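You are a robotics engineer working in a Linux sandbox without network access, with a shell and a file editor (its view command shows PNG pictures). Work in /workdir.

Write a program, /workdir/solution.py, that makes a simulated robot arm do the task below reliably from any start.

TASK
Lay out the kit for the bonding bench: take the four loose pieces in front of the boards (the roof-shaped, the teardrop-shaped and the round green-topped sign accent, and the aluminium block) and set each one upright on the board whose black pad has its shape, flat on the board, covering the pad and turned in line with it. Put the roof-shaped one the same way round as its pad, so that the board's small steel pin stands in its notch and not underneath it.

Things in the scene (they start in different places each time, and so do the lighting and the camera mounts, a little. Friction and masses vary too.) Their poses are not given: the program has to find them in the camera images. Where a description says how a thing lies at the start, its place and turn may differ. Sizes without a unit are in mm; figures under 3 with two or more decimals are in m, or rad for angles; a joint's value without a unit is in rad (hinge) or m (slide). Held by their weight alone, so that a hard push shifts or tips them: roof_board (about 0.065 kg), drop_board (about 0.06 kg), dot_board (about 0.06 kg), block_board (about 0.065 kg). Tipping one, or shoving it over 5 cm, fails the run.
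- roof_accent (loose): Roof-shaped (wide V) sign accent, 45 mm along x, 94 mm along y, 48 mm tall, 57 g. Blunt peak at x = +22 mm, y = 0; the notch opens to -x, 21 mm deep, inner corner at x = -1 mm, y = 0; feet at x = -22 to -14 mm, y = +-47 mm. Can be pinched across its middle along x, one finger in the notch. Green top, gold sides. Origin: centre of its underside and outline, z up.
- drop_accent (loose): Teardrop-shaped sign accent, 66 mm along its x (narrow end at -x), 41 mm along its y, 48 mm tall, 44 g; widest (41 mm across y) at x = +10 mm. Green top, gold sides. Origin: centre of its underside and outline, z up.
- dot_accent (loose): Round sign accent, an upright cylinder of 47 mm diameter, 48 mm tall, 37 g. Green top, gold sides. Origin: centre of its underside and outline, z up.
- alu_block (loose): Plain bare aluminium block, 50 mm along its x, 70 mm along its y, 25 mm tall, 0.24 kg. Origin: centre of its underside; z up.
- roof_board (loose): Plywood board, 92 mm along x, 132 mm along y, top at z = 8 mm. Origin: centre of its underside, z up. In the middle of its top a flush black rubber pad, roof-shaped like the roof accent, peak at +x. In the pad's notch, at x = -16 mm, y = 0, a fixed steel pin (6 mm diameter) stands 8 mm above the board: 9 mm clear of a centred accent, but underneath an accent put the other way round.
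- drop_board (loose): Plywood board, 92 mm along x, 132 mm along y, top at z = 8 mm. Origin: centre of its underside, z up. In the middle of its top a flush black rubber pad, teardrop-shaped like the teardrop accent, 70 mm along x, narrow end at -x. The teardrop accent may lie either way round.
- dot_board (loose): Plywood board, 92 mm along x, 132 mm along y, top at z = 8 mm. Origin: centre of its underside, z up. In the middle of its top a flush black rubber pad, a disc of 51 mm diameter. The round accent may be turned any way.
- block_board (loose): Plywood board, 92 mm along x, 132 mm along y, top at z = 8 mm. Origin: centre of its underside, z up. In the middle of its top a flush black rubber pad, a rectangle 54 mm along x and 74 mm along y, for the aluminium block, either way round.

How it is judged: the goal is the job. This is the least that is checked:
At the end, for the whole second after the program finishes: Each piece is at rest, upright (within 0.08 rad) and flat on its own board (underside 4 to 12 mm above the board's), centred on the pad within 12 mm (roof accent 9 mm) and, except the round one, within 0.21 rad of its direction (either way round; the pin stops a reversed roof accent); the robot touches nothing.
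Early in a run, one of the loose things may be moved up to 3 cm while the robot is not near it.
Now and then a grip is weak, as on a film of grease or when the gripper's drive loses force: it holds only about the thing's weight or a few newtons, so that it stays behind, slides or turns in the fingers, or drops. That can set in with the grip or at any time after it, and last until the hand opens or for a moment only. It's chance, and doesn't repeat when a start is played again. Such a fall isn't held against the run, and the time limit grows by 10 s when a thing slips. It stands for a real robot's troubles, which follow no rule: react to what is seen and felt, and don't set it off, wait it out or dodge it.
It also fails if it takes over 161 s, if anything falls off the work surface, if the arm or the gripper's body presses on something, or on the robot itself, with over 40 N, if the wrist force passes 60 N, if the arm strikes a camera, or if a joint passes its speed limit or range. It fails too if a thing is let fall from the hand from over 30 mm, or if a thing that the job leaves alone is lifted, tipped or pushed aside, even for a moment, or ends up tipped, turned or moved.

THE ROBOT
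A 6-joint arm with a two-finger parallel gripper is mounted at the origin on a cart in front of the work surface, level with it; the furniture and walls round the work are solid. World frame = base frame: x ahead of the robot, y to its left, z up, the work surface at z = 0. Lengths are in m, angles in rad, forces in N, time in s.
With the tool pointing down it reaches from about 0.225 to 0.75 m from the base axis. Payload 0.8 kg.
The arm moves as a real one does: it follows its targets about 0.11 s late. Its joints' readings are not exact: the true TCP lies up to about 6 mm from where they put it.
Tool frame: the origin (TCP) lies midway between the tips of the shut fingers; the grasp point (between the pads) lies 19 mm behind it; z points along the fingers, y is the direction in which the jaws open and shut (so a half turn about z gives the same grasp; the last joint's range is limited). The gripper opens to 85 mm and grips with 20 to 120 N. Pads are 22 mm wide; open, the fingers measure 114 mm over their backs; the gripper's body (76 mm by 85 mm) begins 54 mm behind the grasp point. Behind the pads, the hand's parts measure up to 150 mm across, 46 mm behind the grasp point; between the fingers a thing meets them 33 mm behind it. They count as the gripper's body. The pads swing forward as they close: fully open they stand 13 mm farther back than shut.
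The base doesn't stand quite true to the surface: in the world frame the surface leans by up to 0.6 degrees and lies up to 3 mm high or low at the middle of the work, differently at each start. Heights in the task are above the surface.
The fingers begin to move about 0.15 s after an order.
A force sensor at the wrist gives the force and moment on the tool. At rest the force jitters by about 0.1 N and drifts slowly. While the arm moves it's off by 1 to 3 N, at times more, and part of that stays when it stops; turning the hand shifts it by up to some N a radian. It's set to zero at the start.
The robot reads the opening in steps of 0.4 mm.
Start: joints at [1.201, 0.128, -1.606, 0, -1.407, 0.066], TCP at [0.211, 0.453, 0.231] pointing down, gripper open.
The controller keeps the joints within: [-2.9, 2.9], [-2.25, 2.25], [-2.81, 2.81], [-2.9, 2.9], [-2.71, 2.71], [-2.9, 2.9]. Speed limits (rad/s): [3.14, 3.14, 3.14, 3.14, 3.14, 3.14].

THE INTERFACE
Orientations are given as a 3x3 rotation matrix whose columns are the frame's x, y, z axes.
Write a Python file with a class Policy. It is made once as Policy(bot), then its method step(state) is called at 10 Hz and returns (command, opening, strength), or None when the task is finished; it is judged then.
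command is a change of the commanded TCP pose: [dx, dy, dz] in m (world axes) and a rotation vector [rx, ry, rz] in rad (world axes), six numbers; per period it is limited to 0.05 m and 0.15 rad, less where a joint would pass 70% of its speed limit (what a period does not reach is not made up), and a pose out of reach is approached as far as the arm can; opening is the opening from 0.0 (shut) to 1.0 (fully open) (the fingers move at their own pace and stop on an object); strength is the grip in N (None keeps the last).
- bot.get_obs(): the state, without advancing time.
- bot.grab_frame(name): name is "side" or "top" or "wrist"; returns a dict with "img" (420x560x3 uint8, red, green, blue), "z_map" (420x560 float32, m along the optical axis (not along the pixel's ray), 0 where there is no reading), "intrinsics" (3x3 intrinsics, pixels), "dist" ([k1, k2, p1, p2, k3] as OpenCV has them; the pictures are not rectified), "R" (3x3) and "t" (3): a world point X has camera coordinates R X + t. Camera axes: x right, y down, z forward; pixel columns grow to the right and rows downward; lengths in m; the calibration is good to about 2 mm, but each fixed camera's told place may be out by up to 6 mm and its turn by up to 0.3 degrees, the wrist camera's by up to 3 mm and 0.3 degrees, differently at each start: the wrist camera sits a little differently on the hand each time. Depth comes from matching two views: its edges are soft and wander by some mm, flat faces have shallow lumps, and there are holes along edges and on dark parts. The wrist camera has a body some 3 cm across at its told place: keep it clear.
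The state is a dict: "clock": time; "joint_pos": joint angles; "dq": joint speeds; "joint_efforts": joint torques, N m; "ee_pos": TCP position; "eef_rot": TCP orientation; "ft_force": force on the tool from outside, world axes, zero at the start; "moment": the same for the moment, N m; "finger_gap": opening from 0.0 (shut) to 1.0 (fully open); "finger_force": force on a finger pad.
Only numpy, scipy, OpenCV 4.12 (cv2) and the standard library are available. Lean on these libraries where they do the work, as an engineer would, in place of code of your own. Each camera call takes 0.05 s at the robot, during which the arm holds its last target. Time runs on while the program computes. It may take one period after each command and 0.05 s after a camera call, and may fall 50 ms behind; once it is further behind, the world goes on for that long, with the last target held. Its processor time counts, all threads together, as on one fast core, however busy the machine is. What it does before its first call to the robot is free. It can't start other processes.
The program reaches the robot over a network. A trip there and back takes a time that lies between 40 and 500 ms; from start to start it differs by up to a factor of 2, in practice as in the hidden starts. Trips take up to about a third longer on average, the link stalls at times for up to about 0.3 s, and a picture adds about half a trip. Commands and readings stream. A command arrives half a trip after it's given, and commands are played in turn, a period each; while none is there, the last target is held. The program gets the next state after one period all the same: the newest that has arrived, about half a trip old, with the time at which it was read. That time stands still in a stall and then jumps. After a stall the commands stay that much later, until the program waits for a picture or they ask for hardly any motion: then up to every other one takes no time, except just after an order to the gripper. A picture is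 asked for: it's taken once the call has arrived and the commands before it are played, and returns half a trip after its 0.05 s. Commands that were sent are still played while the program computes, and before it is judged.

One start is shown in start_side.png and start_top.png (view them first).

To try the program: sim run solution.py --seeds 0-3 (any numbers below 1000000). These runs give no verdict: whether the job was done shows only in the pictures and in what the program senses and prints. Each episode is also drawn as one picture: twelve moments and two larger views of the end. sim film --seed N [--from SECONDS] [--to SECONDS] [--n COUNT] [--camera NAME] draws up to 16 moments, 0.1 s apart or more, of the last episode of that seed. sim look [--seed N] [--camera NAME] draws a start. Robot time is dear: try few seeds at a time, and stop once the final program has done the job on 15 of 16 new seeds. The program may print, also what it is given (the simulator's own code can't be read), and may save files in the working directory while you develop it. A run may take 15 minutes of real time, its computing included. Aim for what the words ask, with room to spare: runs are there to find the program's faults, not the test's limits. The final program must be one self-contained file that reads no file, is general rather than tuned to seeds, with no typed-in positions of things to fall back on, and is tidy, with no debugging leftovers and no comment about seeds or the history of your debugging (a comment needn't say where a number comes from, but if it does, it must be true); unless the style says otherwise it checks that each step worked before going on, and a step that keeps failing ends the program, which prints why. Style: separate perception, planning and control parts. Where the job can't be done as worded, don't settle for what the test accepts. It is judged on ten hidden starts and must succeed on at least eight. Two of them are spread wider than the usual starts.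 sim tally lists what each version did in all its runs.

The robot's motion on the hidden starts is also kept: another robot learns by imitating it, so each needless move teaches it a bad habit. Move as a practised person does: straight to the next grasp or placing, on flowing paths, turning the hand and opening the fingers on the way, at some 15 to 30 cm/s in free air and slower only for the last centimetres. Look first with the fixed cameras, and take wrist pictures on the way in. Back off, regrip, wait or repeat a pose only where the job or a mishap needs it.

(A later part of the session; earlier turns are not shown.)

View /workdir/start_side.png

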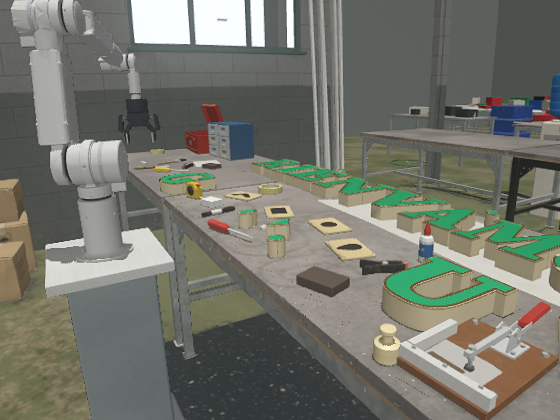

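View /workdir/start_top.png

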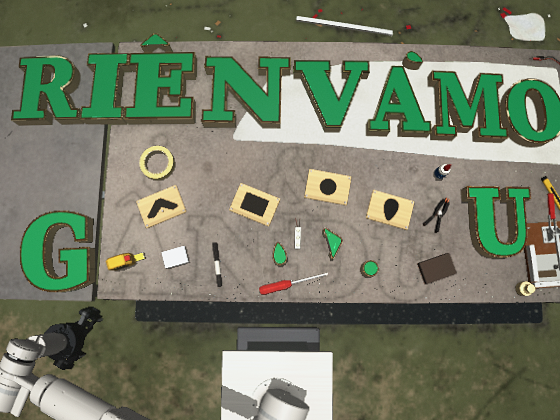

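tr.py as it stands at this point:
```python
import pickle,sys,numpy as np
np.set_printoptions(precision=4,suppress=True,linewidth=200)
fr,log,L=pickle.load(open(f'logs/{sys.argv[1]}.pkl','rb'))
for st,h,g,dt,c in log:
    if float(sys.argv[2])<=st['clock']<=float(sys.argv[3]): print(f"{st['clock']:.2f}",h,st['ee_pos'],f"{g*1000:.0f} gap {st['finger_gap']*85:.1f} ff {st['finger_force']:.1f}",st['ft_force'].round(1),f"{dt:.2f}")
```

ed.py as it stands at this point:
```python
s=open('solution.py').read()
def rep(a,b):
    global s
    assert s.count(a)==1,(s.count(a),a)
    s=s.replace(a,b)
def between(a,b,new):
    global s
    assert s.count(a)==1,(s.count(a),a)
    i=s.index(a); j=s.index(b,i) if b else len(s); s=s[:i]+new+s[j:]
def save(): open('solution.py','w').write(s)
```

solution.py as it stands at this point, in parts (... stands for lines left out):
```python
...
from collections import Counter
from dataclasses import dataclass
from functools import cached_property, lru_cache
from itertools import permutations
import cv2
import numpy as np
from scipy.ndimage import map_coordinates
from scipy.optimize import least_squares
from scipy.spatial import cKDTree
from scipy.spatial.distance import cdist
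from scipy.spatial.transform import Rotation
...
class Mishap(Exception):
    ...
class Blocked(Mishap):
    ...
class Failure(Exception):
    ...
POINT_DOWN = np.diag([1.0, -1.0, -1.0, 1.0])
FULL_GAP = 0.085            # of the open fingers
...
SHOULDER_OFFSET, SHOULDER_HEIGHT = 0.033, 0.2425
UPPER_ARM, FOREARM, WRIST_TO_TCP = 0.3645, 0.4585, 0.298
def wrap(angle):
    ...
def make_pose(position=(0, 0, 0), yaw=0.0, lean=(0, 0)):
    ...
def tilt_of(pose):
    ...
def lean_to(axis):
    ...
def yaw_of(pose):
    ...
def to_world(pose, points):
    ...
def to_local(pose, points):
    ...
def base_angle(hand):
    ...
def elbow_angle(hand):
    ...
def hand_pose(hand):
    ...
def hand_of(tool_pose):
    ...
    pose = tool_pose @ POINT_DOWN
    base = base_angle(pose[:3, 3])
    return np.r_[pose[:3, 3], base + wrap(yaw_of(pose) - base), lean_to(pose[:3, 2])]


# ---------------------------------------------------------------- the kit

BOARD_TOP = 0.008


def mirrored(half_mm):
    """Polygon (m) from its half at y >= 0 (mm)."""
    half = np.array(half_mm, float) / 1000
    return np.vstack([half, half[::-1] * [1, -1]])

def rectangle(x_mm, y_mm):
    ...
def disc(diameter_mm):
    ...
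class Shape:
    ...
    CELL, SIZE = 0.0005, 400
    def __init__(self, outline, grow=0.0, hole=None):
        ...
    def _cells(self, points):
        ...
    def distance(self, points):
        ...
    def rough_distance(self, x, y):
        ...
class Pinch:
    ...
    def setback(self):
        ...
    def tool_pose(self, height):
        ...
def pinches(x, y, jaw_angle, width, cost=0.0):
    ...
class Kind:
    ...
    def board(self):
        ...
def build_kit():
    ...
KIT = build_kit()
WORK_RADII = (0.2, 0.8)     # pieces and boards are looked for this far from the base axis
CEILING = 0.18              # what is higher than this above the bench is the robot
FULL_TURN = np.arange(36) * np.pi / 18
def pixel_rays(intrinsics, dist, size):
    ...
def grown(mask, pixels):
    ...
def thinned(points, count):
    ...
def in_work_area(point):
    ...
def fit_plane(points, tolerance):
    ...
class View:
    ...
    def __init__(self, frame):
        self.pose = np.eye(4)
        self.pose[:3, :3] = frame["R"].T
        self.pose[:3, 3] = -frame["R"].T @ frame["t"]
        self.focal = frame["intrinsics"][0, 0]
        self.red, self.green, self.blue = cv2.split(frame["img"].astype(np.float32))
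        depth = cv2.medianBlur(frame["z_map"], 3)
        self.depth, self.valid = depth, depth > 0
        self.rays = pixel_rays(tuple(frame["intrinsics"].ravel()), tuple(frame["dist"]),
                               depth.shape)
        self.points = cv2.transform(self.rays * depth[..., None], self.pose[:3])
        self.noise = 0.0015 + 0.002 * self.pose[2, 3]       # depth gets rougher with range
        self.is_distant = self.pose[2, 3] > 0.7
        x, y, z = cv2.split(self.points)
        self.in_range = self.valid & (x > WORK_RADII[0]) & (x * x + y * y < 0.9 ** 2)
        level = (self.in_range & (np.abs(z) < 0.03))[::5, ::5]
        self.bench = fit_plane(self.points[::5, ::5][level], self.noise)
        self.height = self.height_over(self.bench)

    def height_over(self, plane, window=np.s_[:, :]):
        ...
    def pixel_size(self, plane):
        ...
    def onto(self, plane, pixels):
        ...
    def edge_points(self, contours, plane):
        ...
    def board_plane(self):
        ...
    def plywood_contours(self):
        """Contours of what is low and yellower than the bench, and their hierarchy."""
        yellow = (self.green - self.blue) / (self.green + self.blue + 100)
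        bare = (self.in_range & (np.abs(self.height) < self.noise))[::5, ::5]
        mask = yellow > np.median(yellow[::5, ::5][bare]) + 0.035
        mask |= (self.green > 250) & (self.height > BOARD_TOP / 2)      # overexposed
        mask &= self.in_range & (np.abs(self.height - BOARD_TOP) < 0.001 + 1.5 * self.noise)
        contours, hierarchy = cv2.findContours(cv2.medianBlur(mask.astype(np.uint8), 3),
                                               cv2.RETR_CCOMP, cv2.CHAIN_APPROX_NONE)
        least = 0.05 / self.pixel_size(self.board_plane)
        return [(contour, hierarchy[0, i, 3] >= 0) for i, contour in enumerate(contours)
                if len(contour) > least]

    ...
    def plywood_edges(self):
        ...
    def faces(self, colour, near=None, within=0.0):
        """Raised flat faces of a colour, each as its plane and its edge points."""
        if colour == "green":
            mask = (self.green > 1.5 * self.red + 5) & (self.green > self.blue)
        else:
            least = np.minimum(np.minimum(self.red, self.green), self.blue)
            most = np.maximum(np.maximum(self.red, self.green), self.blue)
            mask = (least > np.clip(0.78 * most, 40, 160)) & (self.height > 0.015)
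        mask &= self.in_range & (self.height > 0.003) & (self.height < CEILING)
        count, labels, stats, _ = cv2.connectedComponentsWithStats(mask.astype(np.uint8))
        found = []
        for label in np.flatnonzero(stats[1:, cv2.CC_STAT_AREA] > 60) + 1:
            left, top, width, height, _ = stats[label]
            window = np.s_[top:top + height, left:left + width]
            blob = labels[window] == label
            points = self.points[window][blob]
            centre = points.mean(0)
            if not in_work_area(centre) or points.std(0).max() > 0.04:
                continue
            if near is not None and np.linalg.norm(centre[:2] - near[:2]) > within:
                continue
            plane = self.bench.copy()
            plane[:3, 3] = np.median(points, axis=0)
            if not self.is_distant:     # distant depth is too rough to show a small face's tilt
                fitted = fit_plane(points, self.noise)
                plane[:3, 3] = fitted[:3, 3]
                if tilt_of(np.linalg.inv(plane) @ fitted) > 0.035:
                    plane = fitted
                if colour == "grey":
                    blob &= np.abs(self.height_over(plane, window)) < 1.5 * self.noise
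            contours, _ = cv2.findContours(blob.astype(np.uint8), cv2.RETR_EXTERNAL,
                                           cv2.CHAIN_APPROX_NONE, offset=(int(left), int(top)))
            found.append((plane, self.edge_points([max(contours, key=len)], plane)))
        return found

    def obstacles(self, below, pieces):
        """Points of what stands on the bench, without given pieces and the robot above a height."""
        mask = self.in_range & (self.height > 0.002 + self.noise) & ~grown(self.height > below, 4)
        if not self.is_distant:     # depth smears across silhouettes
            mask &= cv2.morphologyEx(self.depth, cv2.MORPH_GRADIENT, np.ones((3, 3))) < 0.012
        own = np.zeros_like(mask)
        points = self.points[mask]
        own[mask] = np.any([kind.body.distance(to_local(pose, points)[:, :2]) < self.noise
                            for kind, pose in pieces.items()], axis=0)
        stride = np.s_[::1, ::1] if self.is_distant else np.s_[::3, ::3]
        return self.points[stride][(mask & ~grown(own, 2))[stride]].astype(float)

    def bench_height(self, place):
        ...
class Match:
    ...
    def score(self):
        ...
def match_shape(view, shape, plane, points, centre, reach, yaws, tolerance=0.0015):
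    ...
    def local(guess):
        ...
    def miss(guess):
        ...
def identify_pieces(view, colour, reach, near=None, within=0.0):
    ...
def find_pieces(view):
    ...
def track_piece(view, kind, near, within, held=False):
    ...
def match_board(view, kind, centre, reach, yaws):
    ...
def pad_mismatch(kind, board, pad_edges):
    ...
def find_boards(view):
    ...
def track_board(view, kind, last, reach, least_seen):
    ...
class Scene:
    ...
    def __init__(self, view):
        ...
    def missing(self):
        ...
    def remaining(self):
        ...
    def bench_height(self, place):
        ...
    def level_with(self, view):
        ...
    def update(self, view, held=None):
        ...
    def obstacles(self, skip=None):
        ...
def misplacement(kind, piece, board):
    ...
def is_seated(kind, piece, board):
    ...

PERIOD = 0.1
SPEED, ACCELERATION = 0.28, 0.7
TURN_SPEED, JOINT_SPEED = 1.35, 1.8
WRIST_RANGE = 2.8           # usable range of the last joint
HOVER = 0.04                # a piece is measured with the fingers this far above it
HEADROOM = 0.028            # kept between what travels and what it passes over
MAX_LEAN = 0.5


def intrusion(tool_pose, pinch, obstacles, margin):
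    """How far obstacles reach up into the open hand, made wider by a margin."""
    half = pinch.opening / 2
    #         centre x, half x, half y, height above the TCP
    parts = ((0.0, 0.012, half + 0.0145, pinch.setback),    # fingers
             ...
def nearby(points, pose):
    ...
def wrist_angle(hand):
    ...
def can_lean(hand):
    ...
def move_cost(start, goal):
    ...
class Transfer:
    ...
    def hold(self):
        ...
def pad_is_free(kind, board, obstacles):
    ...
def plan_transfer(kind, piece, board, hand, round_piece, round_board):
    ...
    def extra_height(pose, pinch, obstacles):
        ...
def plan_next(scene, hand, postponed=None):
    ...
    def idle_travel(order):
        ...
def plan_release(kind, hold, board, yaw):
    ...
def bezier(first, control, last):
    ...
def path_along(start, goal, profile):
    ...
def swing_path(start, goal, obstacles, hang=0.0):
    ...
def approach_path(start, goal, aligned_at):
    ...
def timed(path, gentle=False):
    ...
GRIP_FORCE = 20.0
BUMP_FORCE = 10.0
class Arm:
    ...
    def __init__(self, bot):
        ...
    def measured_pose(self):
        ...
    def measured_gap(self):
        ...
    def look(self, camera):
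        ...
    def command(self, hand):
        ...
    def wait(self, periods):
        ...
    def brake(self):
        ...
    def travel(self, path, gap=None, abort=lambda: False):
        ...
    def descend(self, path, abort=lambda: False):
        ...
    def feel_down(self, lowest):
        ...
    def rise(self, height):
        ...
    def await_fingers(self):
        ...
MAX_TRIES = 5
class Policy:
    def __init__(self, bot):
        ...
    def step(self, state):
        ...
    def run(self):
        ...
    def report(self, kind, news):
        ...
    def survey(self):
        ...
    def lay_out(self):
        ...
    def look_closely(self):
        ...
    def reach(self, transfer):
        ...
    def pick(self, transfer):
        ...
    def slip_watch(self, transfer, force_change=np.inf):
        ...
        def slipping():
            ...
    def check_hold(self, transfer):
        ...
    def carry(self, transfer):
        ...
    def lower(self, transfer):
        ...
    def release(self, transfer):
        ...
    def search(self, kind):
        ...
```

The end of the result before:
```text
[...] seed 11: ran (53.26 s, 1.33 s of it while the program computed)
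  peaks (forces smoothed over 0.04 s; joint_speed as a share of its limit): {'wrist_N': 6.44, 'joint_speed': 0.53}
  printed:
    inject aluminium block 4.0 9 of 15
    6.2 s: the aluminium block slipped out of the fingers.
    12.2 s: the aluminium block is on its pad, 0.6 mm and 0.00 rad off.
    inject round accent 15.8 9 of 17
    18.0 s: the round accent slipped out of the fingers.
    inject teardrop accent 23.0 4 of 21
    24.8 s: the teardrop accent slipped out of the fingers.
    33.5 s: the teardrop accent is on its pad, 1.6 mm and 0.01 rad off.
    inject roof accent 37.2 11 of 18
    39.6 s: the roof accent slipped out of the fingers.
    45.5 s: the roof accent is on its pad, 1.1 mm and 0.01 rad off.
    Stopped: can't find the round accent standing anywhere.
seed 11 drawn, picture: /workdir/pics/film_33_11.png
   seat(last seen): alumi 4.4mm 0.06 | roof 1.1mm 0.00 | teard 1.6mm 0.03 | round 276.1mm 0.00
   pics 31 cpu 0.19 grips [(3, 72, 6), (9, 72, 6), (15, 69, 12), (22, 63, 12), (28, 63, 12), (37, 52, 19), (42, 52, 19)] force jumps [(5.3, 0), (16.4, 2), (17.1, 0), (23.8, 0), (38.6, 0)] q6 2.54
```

```bash
cd /workdir; python3 tr.py 5 50.3 53 | cut -c1-6,20-30,55-; sim film --seed 11 --from 16.4 --to 19.4 --n 16 --camera wrist
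```

View /workdir/pics/film_33_11.png

View /workdir/pics/part_2_11.png

```text
50.33 993  0.0569] [ 0.432  -0.2819  0.0478] 0 gap 44.9 ff 20.5 [ 2.9 -1.1 -1.4] 0.00
50.44 005  0.0509] [ 0.4468 -0.2842  0.0599] 0 gap 44.9 ff 20.5 [ 2.4 -2.   0.3] 0.00
50.54 006  0.0476] [ 0.4705 -0.288   0.0659] 0 gap 44.9 ff 20.5 [ 3.6 -1.5 -0.8] 0.00
50.62 016  0.0453] [ 0.4905 -0.291   0.0668] 0 gap 44.9 ff 20.5 [ 2.6 -1.8 -0.1] 0.07
51.34 04   0.0376] [ 0.5592 -0.3006  0.0485] 0 gap 44.9 ff 20.5 [ 4.  -2.1 -0.2] 0.00
51.42 048  0.0296] [ 0.5593 -0.3007  0.0483] 0 gap 44.9 ff 20.5 [ 4.  -2.1 -0.5] 0.00
51.51 048  0.0239] [ 0.5593 -0.3007  0.0481] 0 gap 44.9 ff 20.5 [ 4.1 -2.2 -0.5] 0.00
51.58 047  0.0203] [ 0.5593 -0.3007  0.0479] 0 gap 44.9 ff 20.5 [ 4.  -2.2 -0.3] 0.00
51.69 047  0.0187] [ 0.5607 -0.3013  0.0467] 0 gap 44.9 ff 20.5 [ 3.7 -2.1  0.5] 0.00
51.79 047  0.0187] [ 0.5647 -0.3033  0.0421] 69 gap 46.8 ff 0.1 [ 5.   2.5 -0.5] 0.00
51.91 047  0.0187] [ 0.568  -0.3048  0.0329] 69 gap 46.4 ff 0.0 [ 3.8 -2.4 -1.2] 0.00
51.99 047  0.0187] [ 0.569  -0.3052  0.0321] 69 gap 44.5 ff 20.0 [-1.4  0.5 15.1] 0.00
52.08 047  0.0219] [ 0.5699 -0.3057  0.0319] 69 gap 44.5 ff 21.7 [-6.3  3.3 36. ] 0.10
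52.86 047  0.0313] [ 0.5688 -0.3047  0.0179] 69 gap 69.1 ff 0.0 [ 4.  -2.2  0.1] 0.00
52.96 047  0.047 ] [ 0.5687 -0.3046  0.0178] 69 gap 69.1 ff 0.0 [ 3.9 -2.2 -0. ] 0.00
picture: /workdir/pics/part_2_11.png
```

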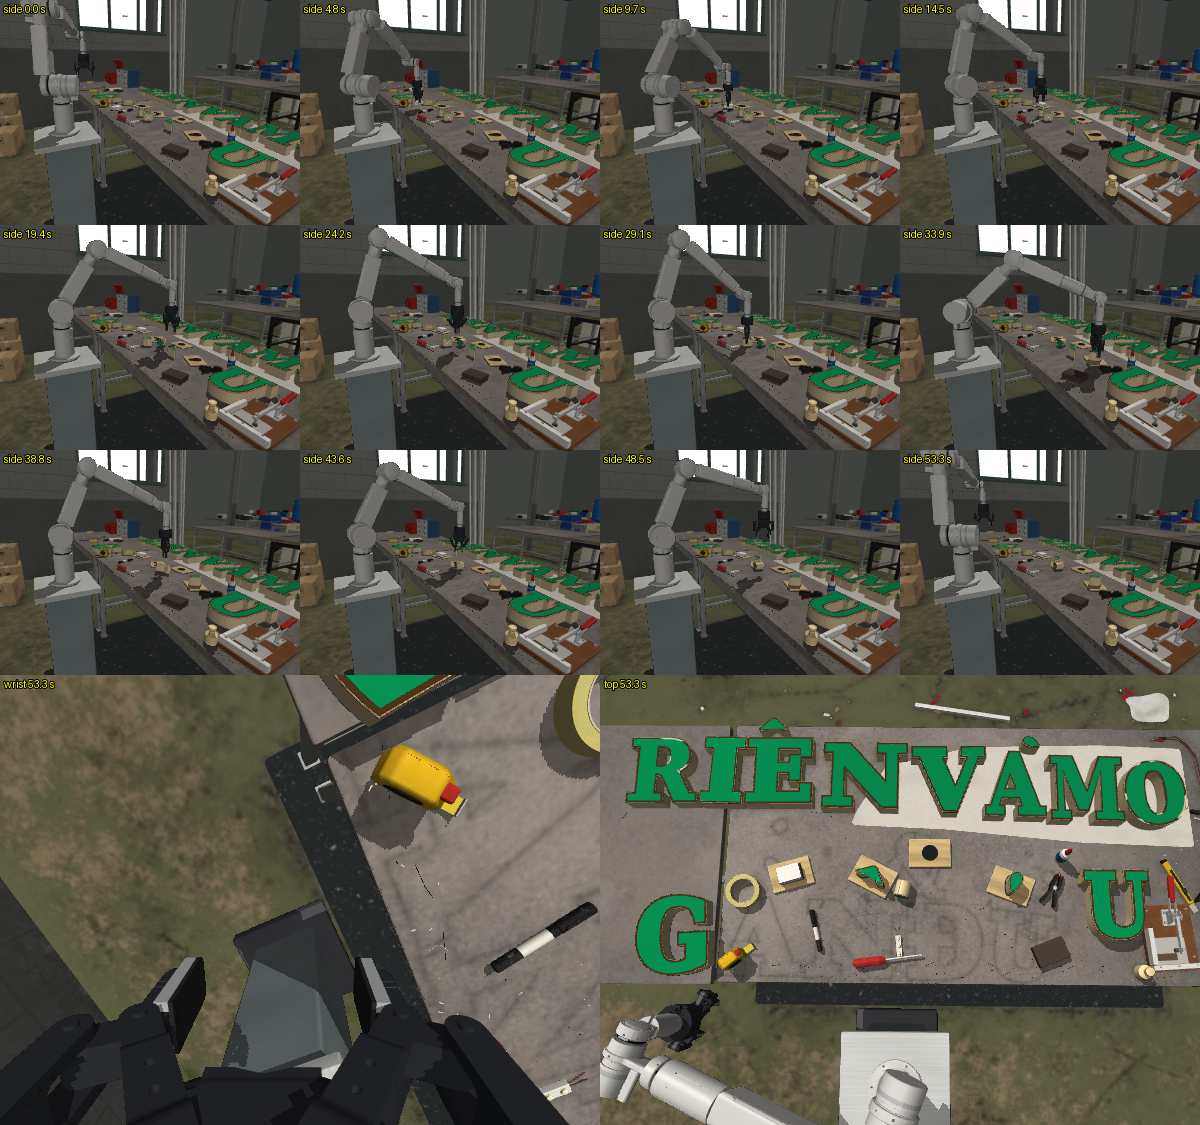

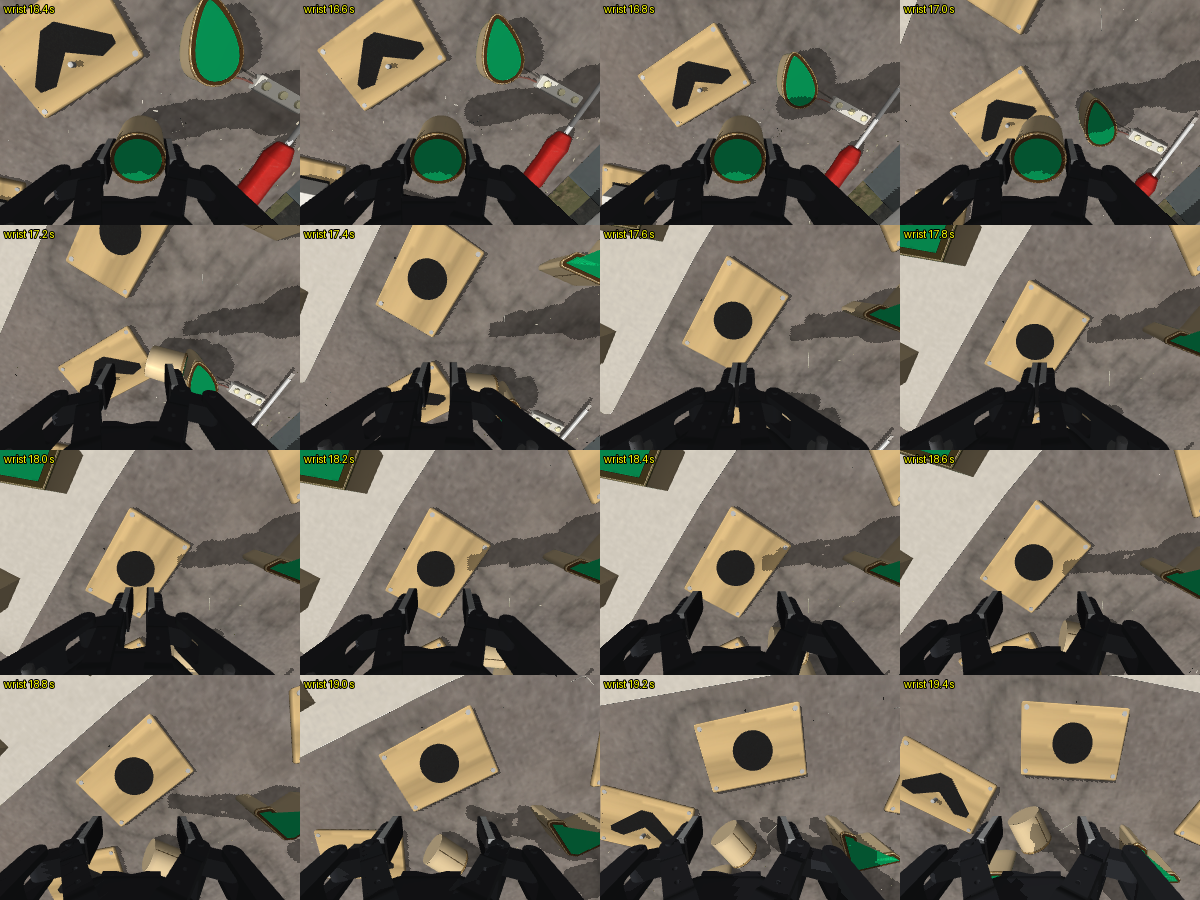

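```bash
cd /workdir; sed -i 's/round_piece/near_piece/g; s/round_board/near_board/g' solution.py; python3 - <<'E'
from ed import *
rep('''        self.focal = frame["intrinsics"][0, 0]
''','''        self.focal = frame["intrinsics"][0, 0]
''')
rep("        count, labels, stats, _ = cv2","        _, labels, stats, _ = cv2")
rep('''        """Contours of what is low and yellower than the bench, and their hierarchy."""''','''        """Contours of what is low and yellower than the bench, each with whether it is a hole."""''')
rep('''        stride = np.s_[::1, ::1] if''','''        stride = np.s_[:, :] if''')
rep('''BOARD_TOP = 0.008
''','''BOARD_TOP = 0.008           # above the bench
''')
rep("MAX_LEAN = 0.5\n","MAX_LEAN = 0.5              # of the hand, and of a piece that can still be picked up\n")
save()
E
sed -n '1,/^# -* planning/p' solution.py; python3 -m pyflakes solution.py 2>&1 | head
```

```bash
cd /workdir; sim run solution.py --seeds 100-105
```

```text
"""Lay out the bonding kit: set each of four loose pieces on the board whose pad has its shape.

The top camera finds the pieces, the boards and the clutter. The wrist camera then measures
each piece on the way in, the held piece against its board before setting it down, and the
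result as the fingers open.

Parts: geometry, the kit, perception, planning, control, and the job that ties them together.
A "pose" is a 4x4 matrix. A "hand" is [x, y, z, yaw, lean x, lean y] of the TCP.
"""
from collections import Counter
from dataclasses import dataclass
from functools import cached_property, lru_cache
from itertools import permutations

import cv2
import numpy as np
from scipy.ndimage import map_coordinates
from scipy.optimize import least_squares
from scipy.spatial import cKDTree
from scipy.spatial.distance import cdist
from scipy.spatial.transform import Rotation

cv2.setNumThreads(1)


class Mishap(Exception):
    """A step went wrong and may be tried again."""


class Blocked(Mishap):
    """There is no room for the fingers round a piece; moving another first may help."""


class Failure(Exception):
    """The job cannot be finished."""


# ---------------------------------------------------------------- geometry

POINT_DOWN = np.diag([1.0, -1.0, -1.0, 1.0])
FULL_GAP = 0.085            # of the open fingers
# The arm's dimensions, fitted to its joint and TCP readings.
SHOULDER_OFFSET, SHOULDER_HEIGHT = 0.033, 0.2425
UPPER_ARM, FOREARM, WRIST_TO_TCP = 0.3645, 0.4585, 0.298


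def wrap(angle):
    return (angle + np.pi) % (2 * np.pi) - np.pi


def make_pose(position=(0, 0, 0), yaw=0.0, lean=(0, 0)):
    """Pose turned by yaw about z, then leaned by a horizontal rotation vector."""
    pose = np.eye(4)
    turns = Rotation.from_rotvec([[lean[0], lean[1], 0], [0, 0, yaw]]).as_matrix()
    pose[:3, :3] = turns[0] @ turns[1]
    pose[:3, 3] = position
    return pose


def tilt_of(pose):
    return float(np.arccos(np.clip(pose[2, 2], -1, 1)))


def lean_to(axis):
    """Horizontal rotation vector that takes the vertical to a unit axis."""
    side = np.array([-axis[1], axis[0]])
    return side / max(np.linalg.norm(side), 1e-9) * np.arccos(np.clip(axis[2], -1, 1))


def yaw_of(pose):
    level = make_pose(lean=-lean_to(pose[:3, 2])) @ pose
    return float(np.arctan2(level[1, 0], level[0, 0]))


def to_world(pose, points):
    return points @ pose[:3, :3].T + pose[:3, 3]


def to_local(pose, points):
    return (points - pose[:3, 3]) @ pose[:3, :3]


def base_angle(hand):
    """Angle of the first joint. The last joint stands at this angle less the hand's yaw."""
    x, y = hand[..., 0], hand[..., 1]
    return np.arctan2(y, x) + np.arcsin(SHOULDER_OFFSET / np.hypot(x, y))


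def elbow_angle(hand):
    """How far the elbow is bent: zero at full stretch and beyond."""
    lean = np.insert(hand[..., 4:], 2, 0.0, axis=-1)
    wrist = hand[..., :3] + Rotation.from_rotvec(lean).apply((0, 0, WRIST_TO_TCP))
    span = np.sum((wrist - (0, 0, SHOULDER_HEIGHT)) ** 2, axis=-1) - SHOULDER_OFFSET ** 2
    return np.arccos(np.clip((span - UPPER_ARM ** 2 - FOREARM ** 2) / (2 * UPPER_ARM * FOREARM),
                             -1, 1))


def hand_pose(hand):
    return make_pose(hand[:3], hand[3], hand[4:]) @ POINT_DOWN


def hand_of(tool_pose):
    """Hand vector of a tool pose, with the yaw on the branch that the last joint can reach."""
    pose = tool_pose @ POINT_DOWN
    base = base_angle(pose[:3, 3])
    return np.r_[pose[:3, 3], base + wrap(yaw_of(pose) - base), lean_to(pose[:3, 2])]


# ---------------------------------------------------------------- the kit

BOARD_TOP = 0.008           # above the bench


def mirrored(half_mm):
    """Polygon (m) from its half at y >= 0 (mm)."""
    half = np.array(half_mm, float) / 1000
    return np.vstack([half, half[::-1] * [1, -1]])


def rectangle(x_mm, y_mm):
    return mirrored([(x_mm / 2, y_mm / 2), (-x_mm / 2, y_mm / 2)])


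def disc(diameter_mm):
    angles = np.linspace(0, np.pi, 19)
    return mirrored(np.c_[np.cos(angles), np.sin(angles)] * diameter_mm / 2)


class Shape:
    """A flat figure, kept as a signed distance field (negative inside)."""

    CELL, SIZE = 0.0005, 400

    def __init__(self, outline, grow=0.0, hole=None):
        inside = np.zeros((self.SIZE, self.SIZE), np.uint8)
        cv2.fillPoly(inside, [np.round(self._cells(outline)).astype(np.int32)], 1)
        depth, gap = (cv2.distanceTransform(m, cv2.DIST_L2, 5) for m in (inside, 1 - inside))
        self.field = (gap - depth) * self.CELL - grow
        if hole is not None:
            self.field = np.maximum(self.field, -hole.field)
        contours, _ = cv2.findContours((self.field < 0).astype(np.uint8), cv2.RETR_LIST,
                                       cv2.CHAIN_APPROX_NONE)
        self.border = (np.vstack(contours)[::6, 0] - self.SIZE / 2) * self.CELL
        self.radius = np.linalg.norm(self.border, axis=1).max()

    def _cells(self, points):
        return points / self.CELL + self.SIZE / 2

    def distance(self, points):
        return map_coordinates(self.field, self._cells(points).T[::-1], output=float, order=1,
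                               mode="nearest")

    def rough_distance(self, x, y):
        """Nearest-cell distance, for searching over very many points."""
        col, row = (np.clip(self._cells(v), 0, self.SIZE - 1).astype(np.int32) for v in (x, y))
        return self.field[row, col]


@dataclass(frozen=True)
class Pinch:
    """A grasp from above, in the piece's frame."""
    x: float
    y: float
    yaw: float
    width: float
    opening: float      # of the fingers on the way in and out
    cost: float

    @property
    def setback(self):
        """How far the pads' tips stand back from the TCP at this width."""
        return 0.013 * (self.width / FULL_GAP) ** 2.5

    def tool_pose(self, height):
        return make_pose((self.x, self.y, height), self.yaw) @ POINT_DOWN


def pinches(x, y, jaw_angle, width, cost=0.0):
    """The pinches across one line: the hand either way round, opened freely or only just."""
    return tuple(Pinch(x, y, jaw_angle + turn, width, min(width + play, FULL_GAP), cost + extra)
                 for turn in (np.pi / 2, -np.pi / 2) for play, extra in ((0.022, 0), (0.012, 1.5)))


@dataclass(frozen=True, eq=False)
class Kind:
    name: str
    height: float
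    colour: str             # of the top face
    body: Shape             # outline of the whole piece
    face: Shape             # outline of the coloured top face
    pad: Shape
    pinches: tuple
    tip_heights: tuple      # usual and greatest height of the TCP above the underside
    turns: tuple            # (yaw on the pad, cost) of each allowed way round
    is_round: bool = False

    @cached_property
    def board(self):
        """The bare plywood of this piece's board."""
        return Shape(rectangle(92, 132), hole=self.pad)


def build_kit():
    roof = mirrored([(22.5, 7.5), (-14, 47), (-20, 47), (-22.5, 30), (-1, 0)])
    # Seen from above, the roof's green face spans most of the notch.
    roof_seen = mirrored([(22.5, 7.5), (-14, 47), (-20, 47), (-22.5, 30), (-19, 20)])
    drop = mirrored([(33, 0), (32.3, 6), (29.5, 12.3), (24, 17.3), (17, 19.8), (10, 20.5),
                     (-1, 19), (-10, 16), (-20, 11.2), (-29, 5.3), (-33, 1.5)])
    dot, block = disc(46.5), rectangle(50, 70)
    rim, pad_rim, quarter = -0.004, 0.0015, np.pi / 2
    all_round = np.arange(24) * np.pi / 12
    return (
        Kind("roof accent", 0.048, "green", Shape(roof_seen), Shape(roof_seen, rim),
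             Shape(roof, pad_rim),
             pinches(0.007, 0, 0, 0.030)
             + pinches(-0.007, 0.025, 0.69, 0.020, 4) + pinches(-0.007, -0.025, -0.69, 0.020, 4),
             (0.018, 0.030), ((0, 0),)),
        # Reversed, the teardrop is allowed but leaves some of its pad bare: a last resort.
        Kind("teardrop accent", 0.048, "green", Shape(drop), Shape(drop, rim), Shape(drop, pad_rim),
             pinches(0.007, 0, quarter, 0.041) + pinches(0, 0, 0, 0.066, 8),
             (0.012, 0.030), ((0, 0), (np.pi, 6))),
        Kind("round accent", 0.048, "green", Shape(dot), Shape(dot, rim), Shape(dot, 0.002),
             sum((pinches(0, 0, angle, 0.047) for angle in all_round[:12]), ()),
             (0.012, 0.030), tuple((yaw, 0) for yaw in all_round), is_round=True),
        Kind("aluminium block", 0.025, "grey", Shape(block), Shape(block, -0.0008),
             Shape(rectangle(54, 74)),
             pinches(0, 0, 0, 0.050) + pinches(0, 0, quarter, 0.070, 3),
             (0.004, 0.012), ((0, 0), (np.pi, 0))),
    )


KIT = build_kit()


# ---------------------------------------------------------------- perception

WORK_RADII = (0.2, 0.8)     # pieces and boards are looked for this far from the base axis
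CEILING = 0.18              # what is higher than this above the bench is the robot
FULL_TURN = np.arange(36) * np.pi / 18


@lru_cache(maxsize=None)
def pixel_rays(intrinsics, dist, size):
    """Ray of each pixel in the camera's frame, scaled to unit depth."""
    lens = np.reshape(intrinsics, (3, 3))
    x, y = cv2.initInverseRectificationMap(lens, np.array(dist), None, np.eye(3), size[::-1],
                                           cv2.CV_32FC1)
    return np.dstack([x, y, np.ones_like(x)])


def grown(mask, pixels):
    return cv2.dilate(mask.astype(np.uint8), np.ones((2 * pixels + 1,) * 2, np.uint8)) > 0


def thinned(points, count):
    return points[::len(points) // count + 1]


def in_work_area(point):
    return point[0] > 0 and WORK_RADII[0] < np.hypot(*point[:2]) < WORK_RADII[1]


def fit_plane(points, tolerance):
    """Frame of the plane that holds most of the points, with z pointing upwards."""
    points = thinned(points, 600).astype(float)
    a, b, c = points[np.random.default_rng(0).integers(len(points), size=(3, 80))]
    normals = np.cross(b - a, c - a)
    lengths = np.linalg.norm(normals, axis=1)
    misses = np.abs(points @ normals.T - (a * normals).sum(1))
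    near = misses < tolerance * lengths
    inliers = near[:, near.sum(0).argmax()]
    for _ in range(3):
        centre = points[inliers].mean(0)
        normal = np.linalg.eigh(np.cov(points[inliers].T))[1][:, 0]
        inliers = np.abs((points - centre) @ normal) < tolerance
    return make_pose(centre, lean=lean_to(normal if normal[2] > 0 else -normal))


class View:
    """One picture as world points, with their heights above the bench."""

    def __init__(self, frame):
        self.pose = np.eye(4)
        self.pose[:3, :3] = frame["R"].T
        self.pose[:3, 3] = -frame["R"].T @ frame["t"]
        self.focal = frame["intrinsics"][0, 0]
        self.red, self.green, self.blue = cv2.split(frame["img"].astype(np.float32))
        depth = cv2.medianBlur(frame["z_map"], 3)
        self.depth, self.valid = depth, depth > 0
        self.rays = pixel_rays(tuple(frame["intrinsics"].ravel()), tuple(frame["dist"]),
                               depth.shape)
        self.points = cv2.transform(self.rays * depth[..., None], self.pose[:3])
        self.noise = 0.0015 + 0.002 * self.pose[2, 3]       # depth gets rougher with range
        self.is_distant = self.pose[2, 3] > 0.7
        x, y, z = cv2.split(self.points)
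        self.in_range = self.valid & (x > WORK_RADII[0]) & (x * x + y * y < 0.9 ** 2)
        level = (self.in_range & (np.abs(z) < 0.03))[::5, ::5]
        self.bench = fit_plane(self.points[::5, ::5][level], self.noise)
        self.height = self.height_over(self.bench)

    def height_over(self, plane, window=np.s_[:, :]):
        row = np.linalg.inv(plane)[2:3]
        return np.where(self.valid[window], cv2.transform(self.points[window], row), -1)

    def pixel_size(self, plane):
        return np.linalg.norm(plane[:3, 3] - self.pose[:3, 3]) / self.focal

    def onto(self, plane, pixels):
        """Where the rays of pixels (column, row) meet a plane, in the plane's own x and y."""
        camera = np.linalg.inv(plane) @ self.pose
        rays = self.rays[pixels[:, 1], pixels[:, 0]] @ camera[:3, :3].T
        return camera[:2, 3] - rays[:, :2] * camera[2, 3] / rays[:, 2:]

    def edge_points(self, contours, plane):
        """Contour points on a plane, without those made by the frame or by nearer things."""
        hidden = self.height_over(plane) > 0.005 + self.noise
        hidden[[0, -1]] = hidden[:, [0, -1]] = True
        pixels = np.vstack(contours)[:, 0]
        return self.onto(plane, pixels[~grown(hidden, 2)[pixels[:, 1], pixels[:, 0]]])

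    @cached_property
    def board_plane(self):
        return self.bench @ make_pose((0, 0, BOARD_TOP))

    @cached_property
    def plywood_contours(self):
        """Contours of what is low and yellower than the bench, each with whether it is a hole."""
        yellow = (self.green - self.blue) / (self.green + self.blue + 100)
        bare = (self.in_range & (np.abs(self.height) < self.noise))[::5, ::5]
        mask = yellow > np.median(yellow[::5, ::5][bare]) + 0.035
        mask |= (self.green > 250) & (self.height > BOARD_TOP / 2)      # overexposed
        mask &= self.in_range & (np.abs(self.height - BOARD_TOP) < 0.001 + 1.5 * self.noise)
        contours, hierarchy = cv2.findContours(cv2.medianBlur(mask.astype(np.uint8), 3),
                                               cv2.RETR_CCOMP, cv2.CHAIN_APPROX_NONE)
        least = 0.05 / self.pixel_size(self.board_plane)
        return [(contour, hierarchy[0, i, 3] >= 0) for i, contour in enumerate(contours)
                if len(contour) > least]

    @cached_property
    def plywood_edges(self):
        contours = [contour for contour, _ in self.plywood_contours]
        return self.edge_points(contours, self.board_plane) if contours else np.empty((0, 2))

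    def faces(self, colour, near=None, within=0.0):
        """Raised flat faces of a colour, each as its plane and its edge points."""
        if colour == "green":
            mask = (self.green > 1.5 * self.red + 5) & (self.green > self.blue)
        else:
            least = np.minimum(np.minimum(self.red, self.green), self.blue)
            most = np.maximum(np.maximum(self.red, self.green), self.blue)
            mask = (least > np.clip(0.78 * most, 40, 160)) & (self.height > 0.015)
        mask &= self.in_range & (self.height > 0.003) & (self.height < CEILING)
        _, labels, stats, _ = cv2.connectedComponentsWithStats(mask.astype(np.uint8))
        found = []
        for label in np.flatnonzero(stats[1:, cv2.CC_STAT_AREA] > 60) + 1:
            left, top, width, height, _ = stats[label]
            window = np.s_[top:top + height, left:left + width]
            blob = labels[window] == label
            points = self.points[window][blob]
            centre = points.mean(0)
            if not in_work_area(centre) or points.std(0).max() > 0.04:
                continue
            if near is not None and np.linalg.norm(centre[:2] - near[:2]) > within:
                continue
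            plane = self.bench.copy()
            plane[:3, 3] = np.median(points, axis=0)
            if not self.is_distant:     # distant depth is too rough to show a small face's tilt
                fitted = fit_plane(points, self.noise)
                plane[:3, 3] = fitted[:3, 3]
                if tilt_of(np.linalg.inv(plane) @ fitted) > 0.035:
                    plane = fitted
                if colour == "grey":
                    blob &= np.abs(self.height_over(plane, window)) < 1.5 * self.noise
            contours, _ = cv2.findContours(blob.astype(np.uint8), cv2.RETR_EXTERNAL,
                                           cv2.CHAIN_APPROX_NONE, offset=(int(left), int(top)))
            found.append((plane, self.edge_points([max(contours, key=len)], plane)))
        return found

    def obstacles(self, below, pieces):
        """Points of what stands on the bench, without given pieces and the robot above a height."""
        mask = self.in_range & (self.height > 0.002 + self.noise) & ~grown(self.height > below, 4)
        if not self.is_distant:     # depth smears across silhouettes
            mask &= cv2.morphologyEx(self.depth, cv2.MORPH_GRADIENT, np.ones((3, 3))) < 0.012
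        own = np.zeros_like(mask)
        points = self.points[mask]
        own[mask] = np.any([kind.body.distance(to_local(pose, points)[:, :2]) < self.noise
                            for kind, pose in pieces.items()], axis=0)
        stride = np.s_[:, :] if self.is_distant else np.s_[::3, ::3]
        return self.points[stride][(mask & ~grown(own, 2))[stride]].astype(float)

    def bench_height(self, place):
        return -to_local(self.bench, np.r_[place[:2], 0.0])[2]


@dataclass
class Match:
    pose: np.ndarray
    fit: float          # share of the edge points that lie on the shape's outline
    seen: float         # share of the outline that has edge points on it

    @property
    def score(self):
        return self.fit ** 2 * self.seen


def match_shape(view, shape, plane, points, centre, reach, yaws, tolerance=0.0015):
    """Lay a shape over edge points: search a grid round a centre, then refine."""
    if len(points) < 15:
        return Match(plane, 0.0, 0.0)
    pixel = view.pixel_size(plane)
    few = (thinned(points, 70) - centre).astype(np.float32)
    steps = np.arange(-reach, reach + 1e-6, 0.004, dtype=np.float32)
    dx, dy = (few[:, i] - shift.reshape(-1, 1) for i, shift in enumerate(np.meshgrid(steps, steps)))
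    cos, sin = (f(yaws).astype(np.float32).reshape(-1, 1, 1) for f in (np.cos, np.sin))
    misses = np.abs(shape.rough_distance(cos * dx + sin * dy, cos * dy - sin * dx))
    turn, row, col = np.unravel_index(np.minimum(misses, 0.006).sum(2).argmin(),
                                      (len(yaws), len(steps), len(steps)))
    points = thinned(points, 400)

    def local(guess):
        c, s = np.cos(guess[2]), np.sin(guess[2])
        return (points - guess[:2]) @ np.array([[c, -s], [s, c]])

    def miss(guess):
        return shape.distance(local(guess)) + pixel / 2     # contours run just inside the edge

    tolerance += pixel / 2
    start = np.r_[centre + steps[[col, row]], yaws[turn]]
    best = start + least_squares(lambda change: miss(start + change), np.zeros(3), loss="cauchy",
                                 f_scale=tolerance / 2, x_scale=(0.002, 0.002, 0.05),
                                 ftol=1e-3, gtol=1e-12, max_nfev=12).x
    gaps, _ = cKDTree(local(best)).query(shape.border)
    return Match(plane @ make_pose((best[0], best[1], 0), best[2]),
                 np.mean(np.abs(miss(best)) < tolerance), np.mean(gaps < tolerance + pixel))


def identify_pieces(view, colour, reach, near=None, within=0.0):
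    """Each face of a colour as (kind, match), for the kind of piece that it is most like."""
    tolerance = 0.0015 if colour == "green" else view.noise     # edges from colour or from depth
    for plane, edges in view.faces(colour, near, within):
        matches = {kind: match_shape(view, kind.face, plane, edges, np.zeros(2), reach,
                                     FULL_TURN[:1] if kind.is_round else FULL_TURN, tolerance)
                   for kind in KIT if kind.colour == colour}
        kind = max(matches, key=lambda k: matches[k].score)
        matches[kind].pose = matches[kind].pose @ make_pose((0, 0, -kind.height))
        yield kind, matches[kind]


def find_pieces(view):
    """Poses of the pieces whose top faces are in full view."""
    best = {}
    for colour in ("green", "grey"):
        for kind, match in identify_pieces(view, colour, 0.004):
            if match.fit > 0.7 and match.seen > 0.8:
                best[kind] = max(match, best.get(kind, match), key=lambda m: m.score)
    return {kind: match.pose for kind, match in best.items()}


def track_piece(view, kind, near, within, held=False):
    """Pose of one piece, perhaps partly hidden, near a point. None if it isn't seen there."""
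    least_fit, least_seen = (0.6, 0.4) if held else (0.78, 0.6)
    good = [match for found, match in identify_pieces(view, kind.colour, 0.016, near, within)
            if found is kind and match.fit > least_fit and match.seen > least_seen]
    return max(good, key=lambda match: match.score).pose if good else None


def match_board(view, kind, centre, reach, yaws):
    edges = view.plywood_edges
    edges = edges[np.linalg.norm(edges - centre, axis=1) < kind.board.radius + reach]
    return match_shape(view, kind.board, view.board_plane, edges, centre, reach, yaws)


def pad_mismatch(kind, board, pad_edges):
    """Root mean square distance of edge points from the outline of a board's pad."""
    return np.sqrt(np.mean(kind.pad.distance(to_local(board, pad_edges)[:, :2]) ** 2))


def find_boards(view):
    """Poses of the middles of the boards' tops, told apart by their pads."""
    best = {}
    for contour in (contour for contour, is_hole in view.plywood_contours if is_hole):
        edges = view.onto(view.board_plane, contour[:, 0])
        matches = {kind: match_board(view, kind, edges.mean(0), 0.004, FULL_TURN) for kind in KIT}
        edges = to_world(view.board_plane, np.insert(edges, 2, 0, axis=1))
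        kind = min(KIT, key=lambda k: pad_mismatch(k, matches[k].pose, edges))
        if matches[kind].seen > (best[kind].seen if kind in best else 0.6):
            best[kind] = matches[kind]
    return {kind: match.pose for kind, match in best.items()}


def track_board(view, kind, last, reach, least_seen):
    """Pose of a board, perhaps partly hidden, near its last pose. None if it isn't seen."""
    last = np.linalg.inv(view.board_plane) @ last
    yaws = yaw_of(last) + np.linspace(-10, 10, 11) * reach
    match = match_board(view, kind, last[:2, 3], reach, yaws)
    return match.pose if match.seen > least_seen else None


class Scene:
    """What is known of the pieces, the boards and the clutter."""

    def __init__(self, view):
        self.first_view = view
        self.lift = 0.0         # of heights as the hand finds them over those of the top camera
        self.pieces, self.boards = find_pieces(view), find_boards(view)
        self.clutter = view.obstacles(CEILING, self.pieces)
        self.placed = set()

    def missing(self):
        return ([f"the {kind.name}" for kind in KIT if kind not in self.pieces]
                + [f"the {kind.name}'s board" for kind in KIT if kind not in self.boards])

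    def remaining(self):
        return [kind for kind in KIT if kind not in self.placed]

    def bench_height(self, place):
        return self.first_view.bench_height(place) + self.lift

    def level_with(self, view):
        """Bring all heights into agreement with a wrist view."""
        place = view.pose[:2, 3]
        change = view.bench_height(place) - self.bench_height(place)
        self.lift += change
        self.clutter[:, 2] += change
        for poses in (self.pieces, self.boards):
            poses.update({kind: make_pose((0, 0, change)) @ pose for kind, pose in poses.items()})

    def update(self, view, held=None):
        """Take in a new top view. Returns the kinds of the pieces that it shows."""
        lift = make_pose((0, 0, self.lift))
        pieces = {kind: lift @ pose for kind, pose in find_pieces(view).items() if kind is not held}
        self.pieces.update(pieces)
        for kind in KIT:
            board = track_board(view, kind, self.boards[kind], 0.04, 0.45)
            if board is not None:
                self.boards[kind] = lift @ board
                if kind in pieces and misplacement(kind, pieces[kind], lift @ board)[0] > 0.008:
                    self.placed.discard(kind)
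        return set(pieces)

    def obstacles(self, skip=None):
        tops = [to_world(pose, np.insert(kind.body.border, 2, kind.height, axis=1))
                for kind, pose in self.pieces.items() if kind is not skip]
        return np.vstack([self.clutter, *tops])


def misplacement(kind, piece, board):
    """A piece's distance from the middle of its pad, turn from it, tilt and height over it."""
    pose = np.linalg.inv(board) @ piece
    turn = 0.0 if kind.is_round else min(abs(wrap(yaw_of(pose) - yaw)) for yaw, _ in kind.turns)
    return np.hypot(*pose[:2, 3]), turn, tilt_of(pose), abs(pose[2, 3])


def is_seated(kind, piece, board):
    return np.all(np.less(misplacement(kind, piece, board), (0.005, 0.1, 0.05, 0.004)))


# ---------------------------------------------------------------- planning
```

```text
seed 100: ran (36.26 s, 0.41 s of it while the program computed)
  peaks (forces smoothed over 0.04 s; joint_speed as a share of its limit): {'wrist_N': 6.91, 'joint_speed': 0.34}
  printed:
    9.5 s: the teardrop accent is on its pad, 0.9 mm and 0.00 rad off.
    17.6 s: the round accent is on its pad, 0.5 mm and 0.00 rad off.
    26.1 s: the roof accent is on its pad, 0.4 mm and 0.00 rad off.
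    33.4 s: the aluminium block is on its pad, 0.3 mm and 0.01 rad off.
    All four pieces are on their pads.
seed 101: ran (36.67 s, 0.42 s of it while the program computed)
  peaks (forces smoothed over 0.04 s; joint_speed as a share of its limit): {'wrist_N': 7.08, 'joint_speed': 0.41}
  printed:
    5.7 s: the roof accent slipped out of the fingers.
    12.9 s: the roof accent is on its pad, 0.1 mm and 0.00 rad off.
    19.8 s: the teardrop accent is on its pad, 0.5 mm and 0.00 rad off.
    27.8 s: the round accent is on its pad, 0.3 mm and 0.00 rad off.
    34.2 s: the aluminium block is on its pad, 0.5 mm and 0.00 rad off.
    All four pieces are on their pads.
seed 102: ran (34.28 s, 0.41 s of it while the program computed)
  peaks (forces smoothed over 0.04 s; joint_speed as a share of its limit): {'wrist_N': 5.79, 'joint_speed': 0.34}
  printed:
    8.5 s: the teardrop accent is on its pad, 0.6 mm and 0.00 rad off.
    16.6 s: the roof accent is on its pad, 0.4 mm and 0.00 rad off.
    23.0 s: the round accent is on its pad, 0.7 mm and 0.00 rad off.
    31.8 s: the aluminium block is on its pad, 0.7 mm and 0.01 rad off.
    All four pieces are on their pads.
seed 103: ran (36.91 s, 0.54 s of it while the program computed)
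  peaks (forces smoothed over 0.04 s; joint_speed as a share of its limit): {'wrist_N': 6.83, 'joint_speed': 0.43}
  printed:
    7.6 s: the aluminium block is on its pad, 1.3 mm and 0.02 rad off.
    15.6 s: the roof accent is on its pad, 0.4 mm and 0.00 rad off.
    22.4 s: the teardrop accent is on its pad, 0.4 mm and 0.01 rad off.
    27.8 s: the round accent slipped out of the fingers.
    34.5 s: the round accent is on its pad, 0.2 mm and 0.00 rad off.
    All four pieces are on their pads.
seed 104: ran (36.48 s, 0.25 s of it while the program computed)
  peaks (forces smoothed over 0.04 s; joint_speed as a share of its limit): {'wrist_N': 6.34, 'joint_speed': 0.46}
  printed:
    9.3 s: the teardrop accent is on its pad, 0.3 mm and 0.01 rad off.
    17.9 s: the aluminium block is on its pad, 0.3 mm and 0.01 rad off.
    26.7 s: the round accent is on its pad, 1.0 mm and 0.00 rad off.
    33.8 s: the roof accent is on its pad, 0.6 mm and 0.00 rad off.
    All four pieces are on their pads.
seed 105: ran (32.63 s, 0.29 s of it while the program computed)
  peaks (forces smoothed over 0.04 s; joint_speed as a share of its limit): {'wrist_N': 5.71, 'joint_speed': 0.54}
  printed:
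    8.5 s: the teardrop accent is on its pad, 0.2 mm and 0.00 rad off.
    15.7 s: the aluminium block is on its pad, 0.8 mm and 0.00 rad off.
    23.7 s: the roof accent is on its pad, 0.6 mm and 0.00 rad off.
    30.2 s: the round accent is on its pad, 0.9 mm and 0.00 rad off.
    All four pieces are on their pads.
seed 100 drawn, picture: /workdir/pics/film_39_100.png
seed 101 drawn, picture: /workdir/pics/film_39_101.png
seed 102 drawn, picture: /workdir/pics/film_39_102.png
seed 103 drawn, picture: /workdir/pics/film_39_103.png
seed 104 drawn, picture: /workdir/pics/film_39_104.png
seed 105 drawn, picture: /workdir/pics/film_39_105.png
6 run
```

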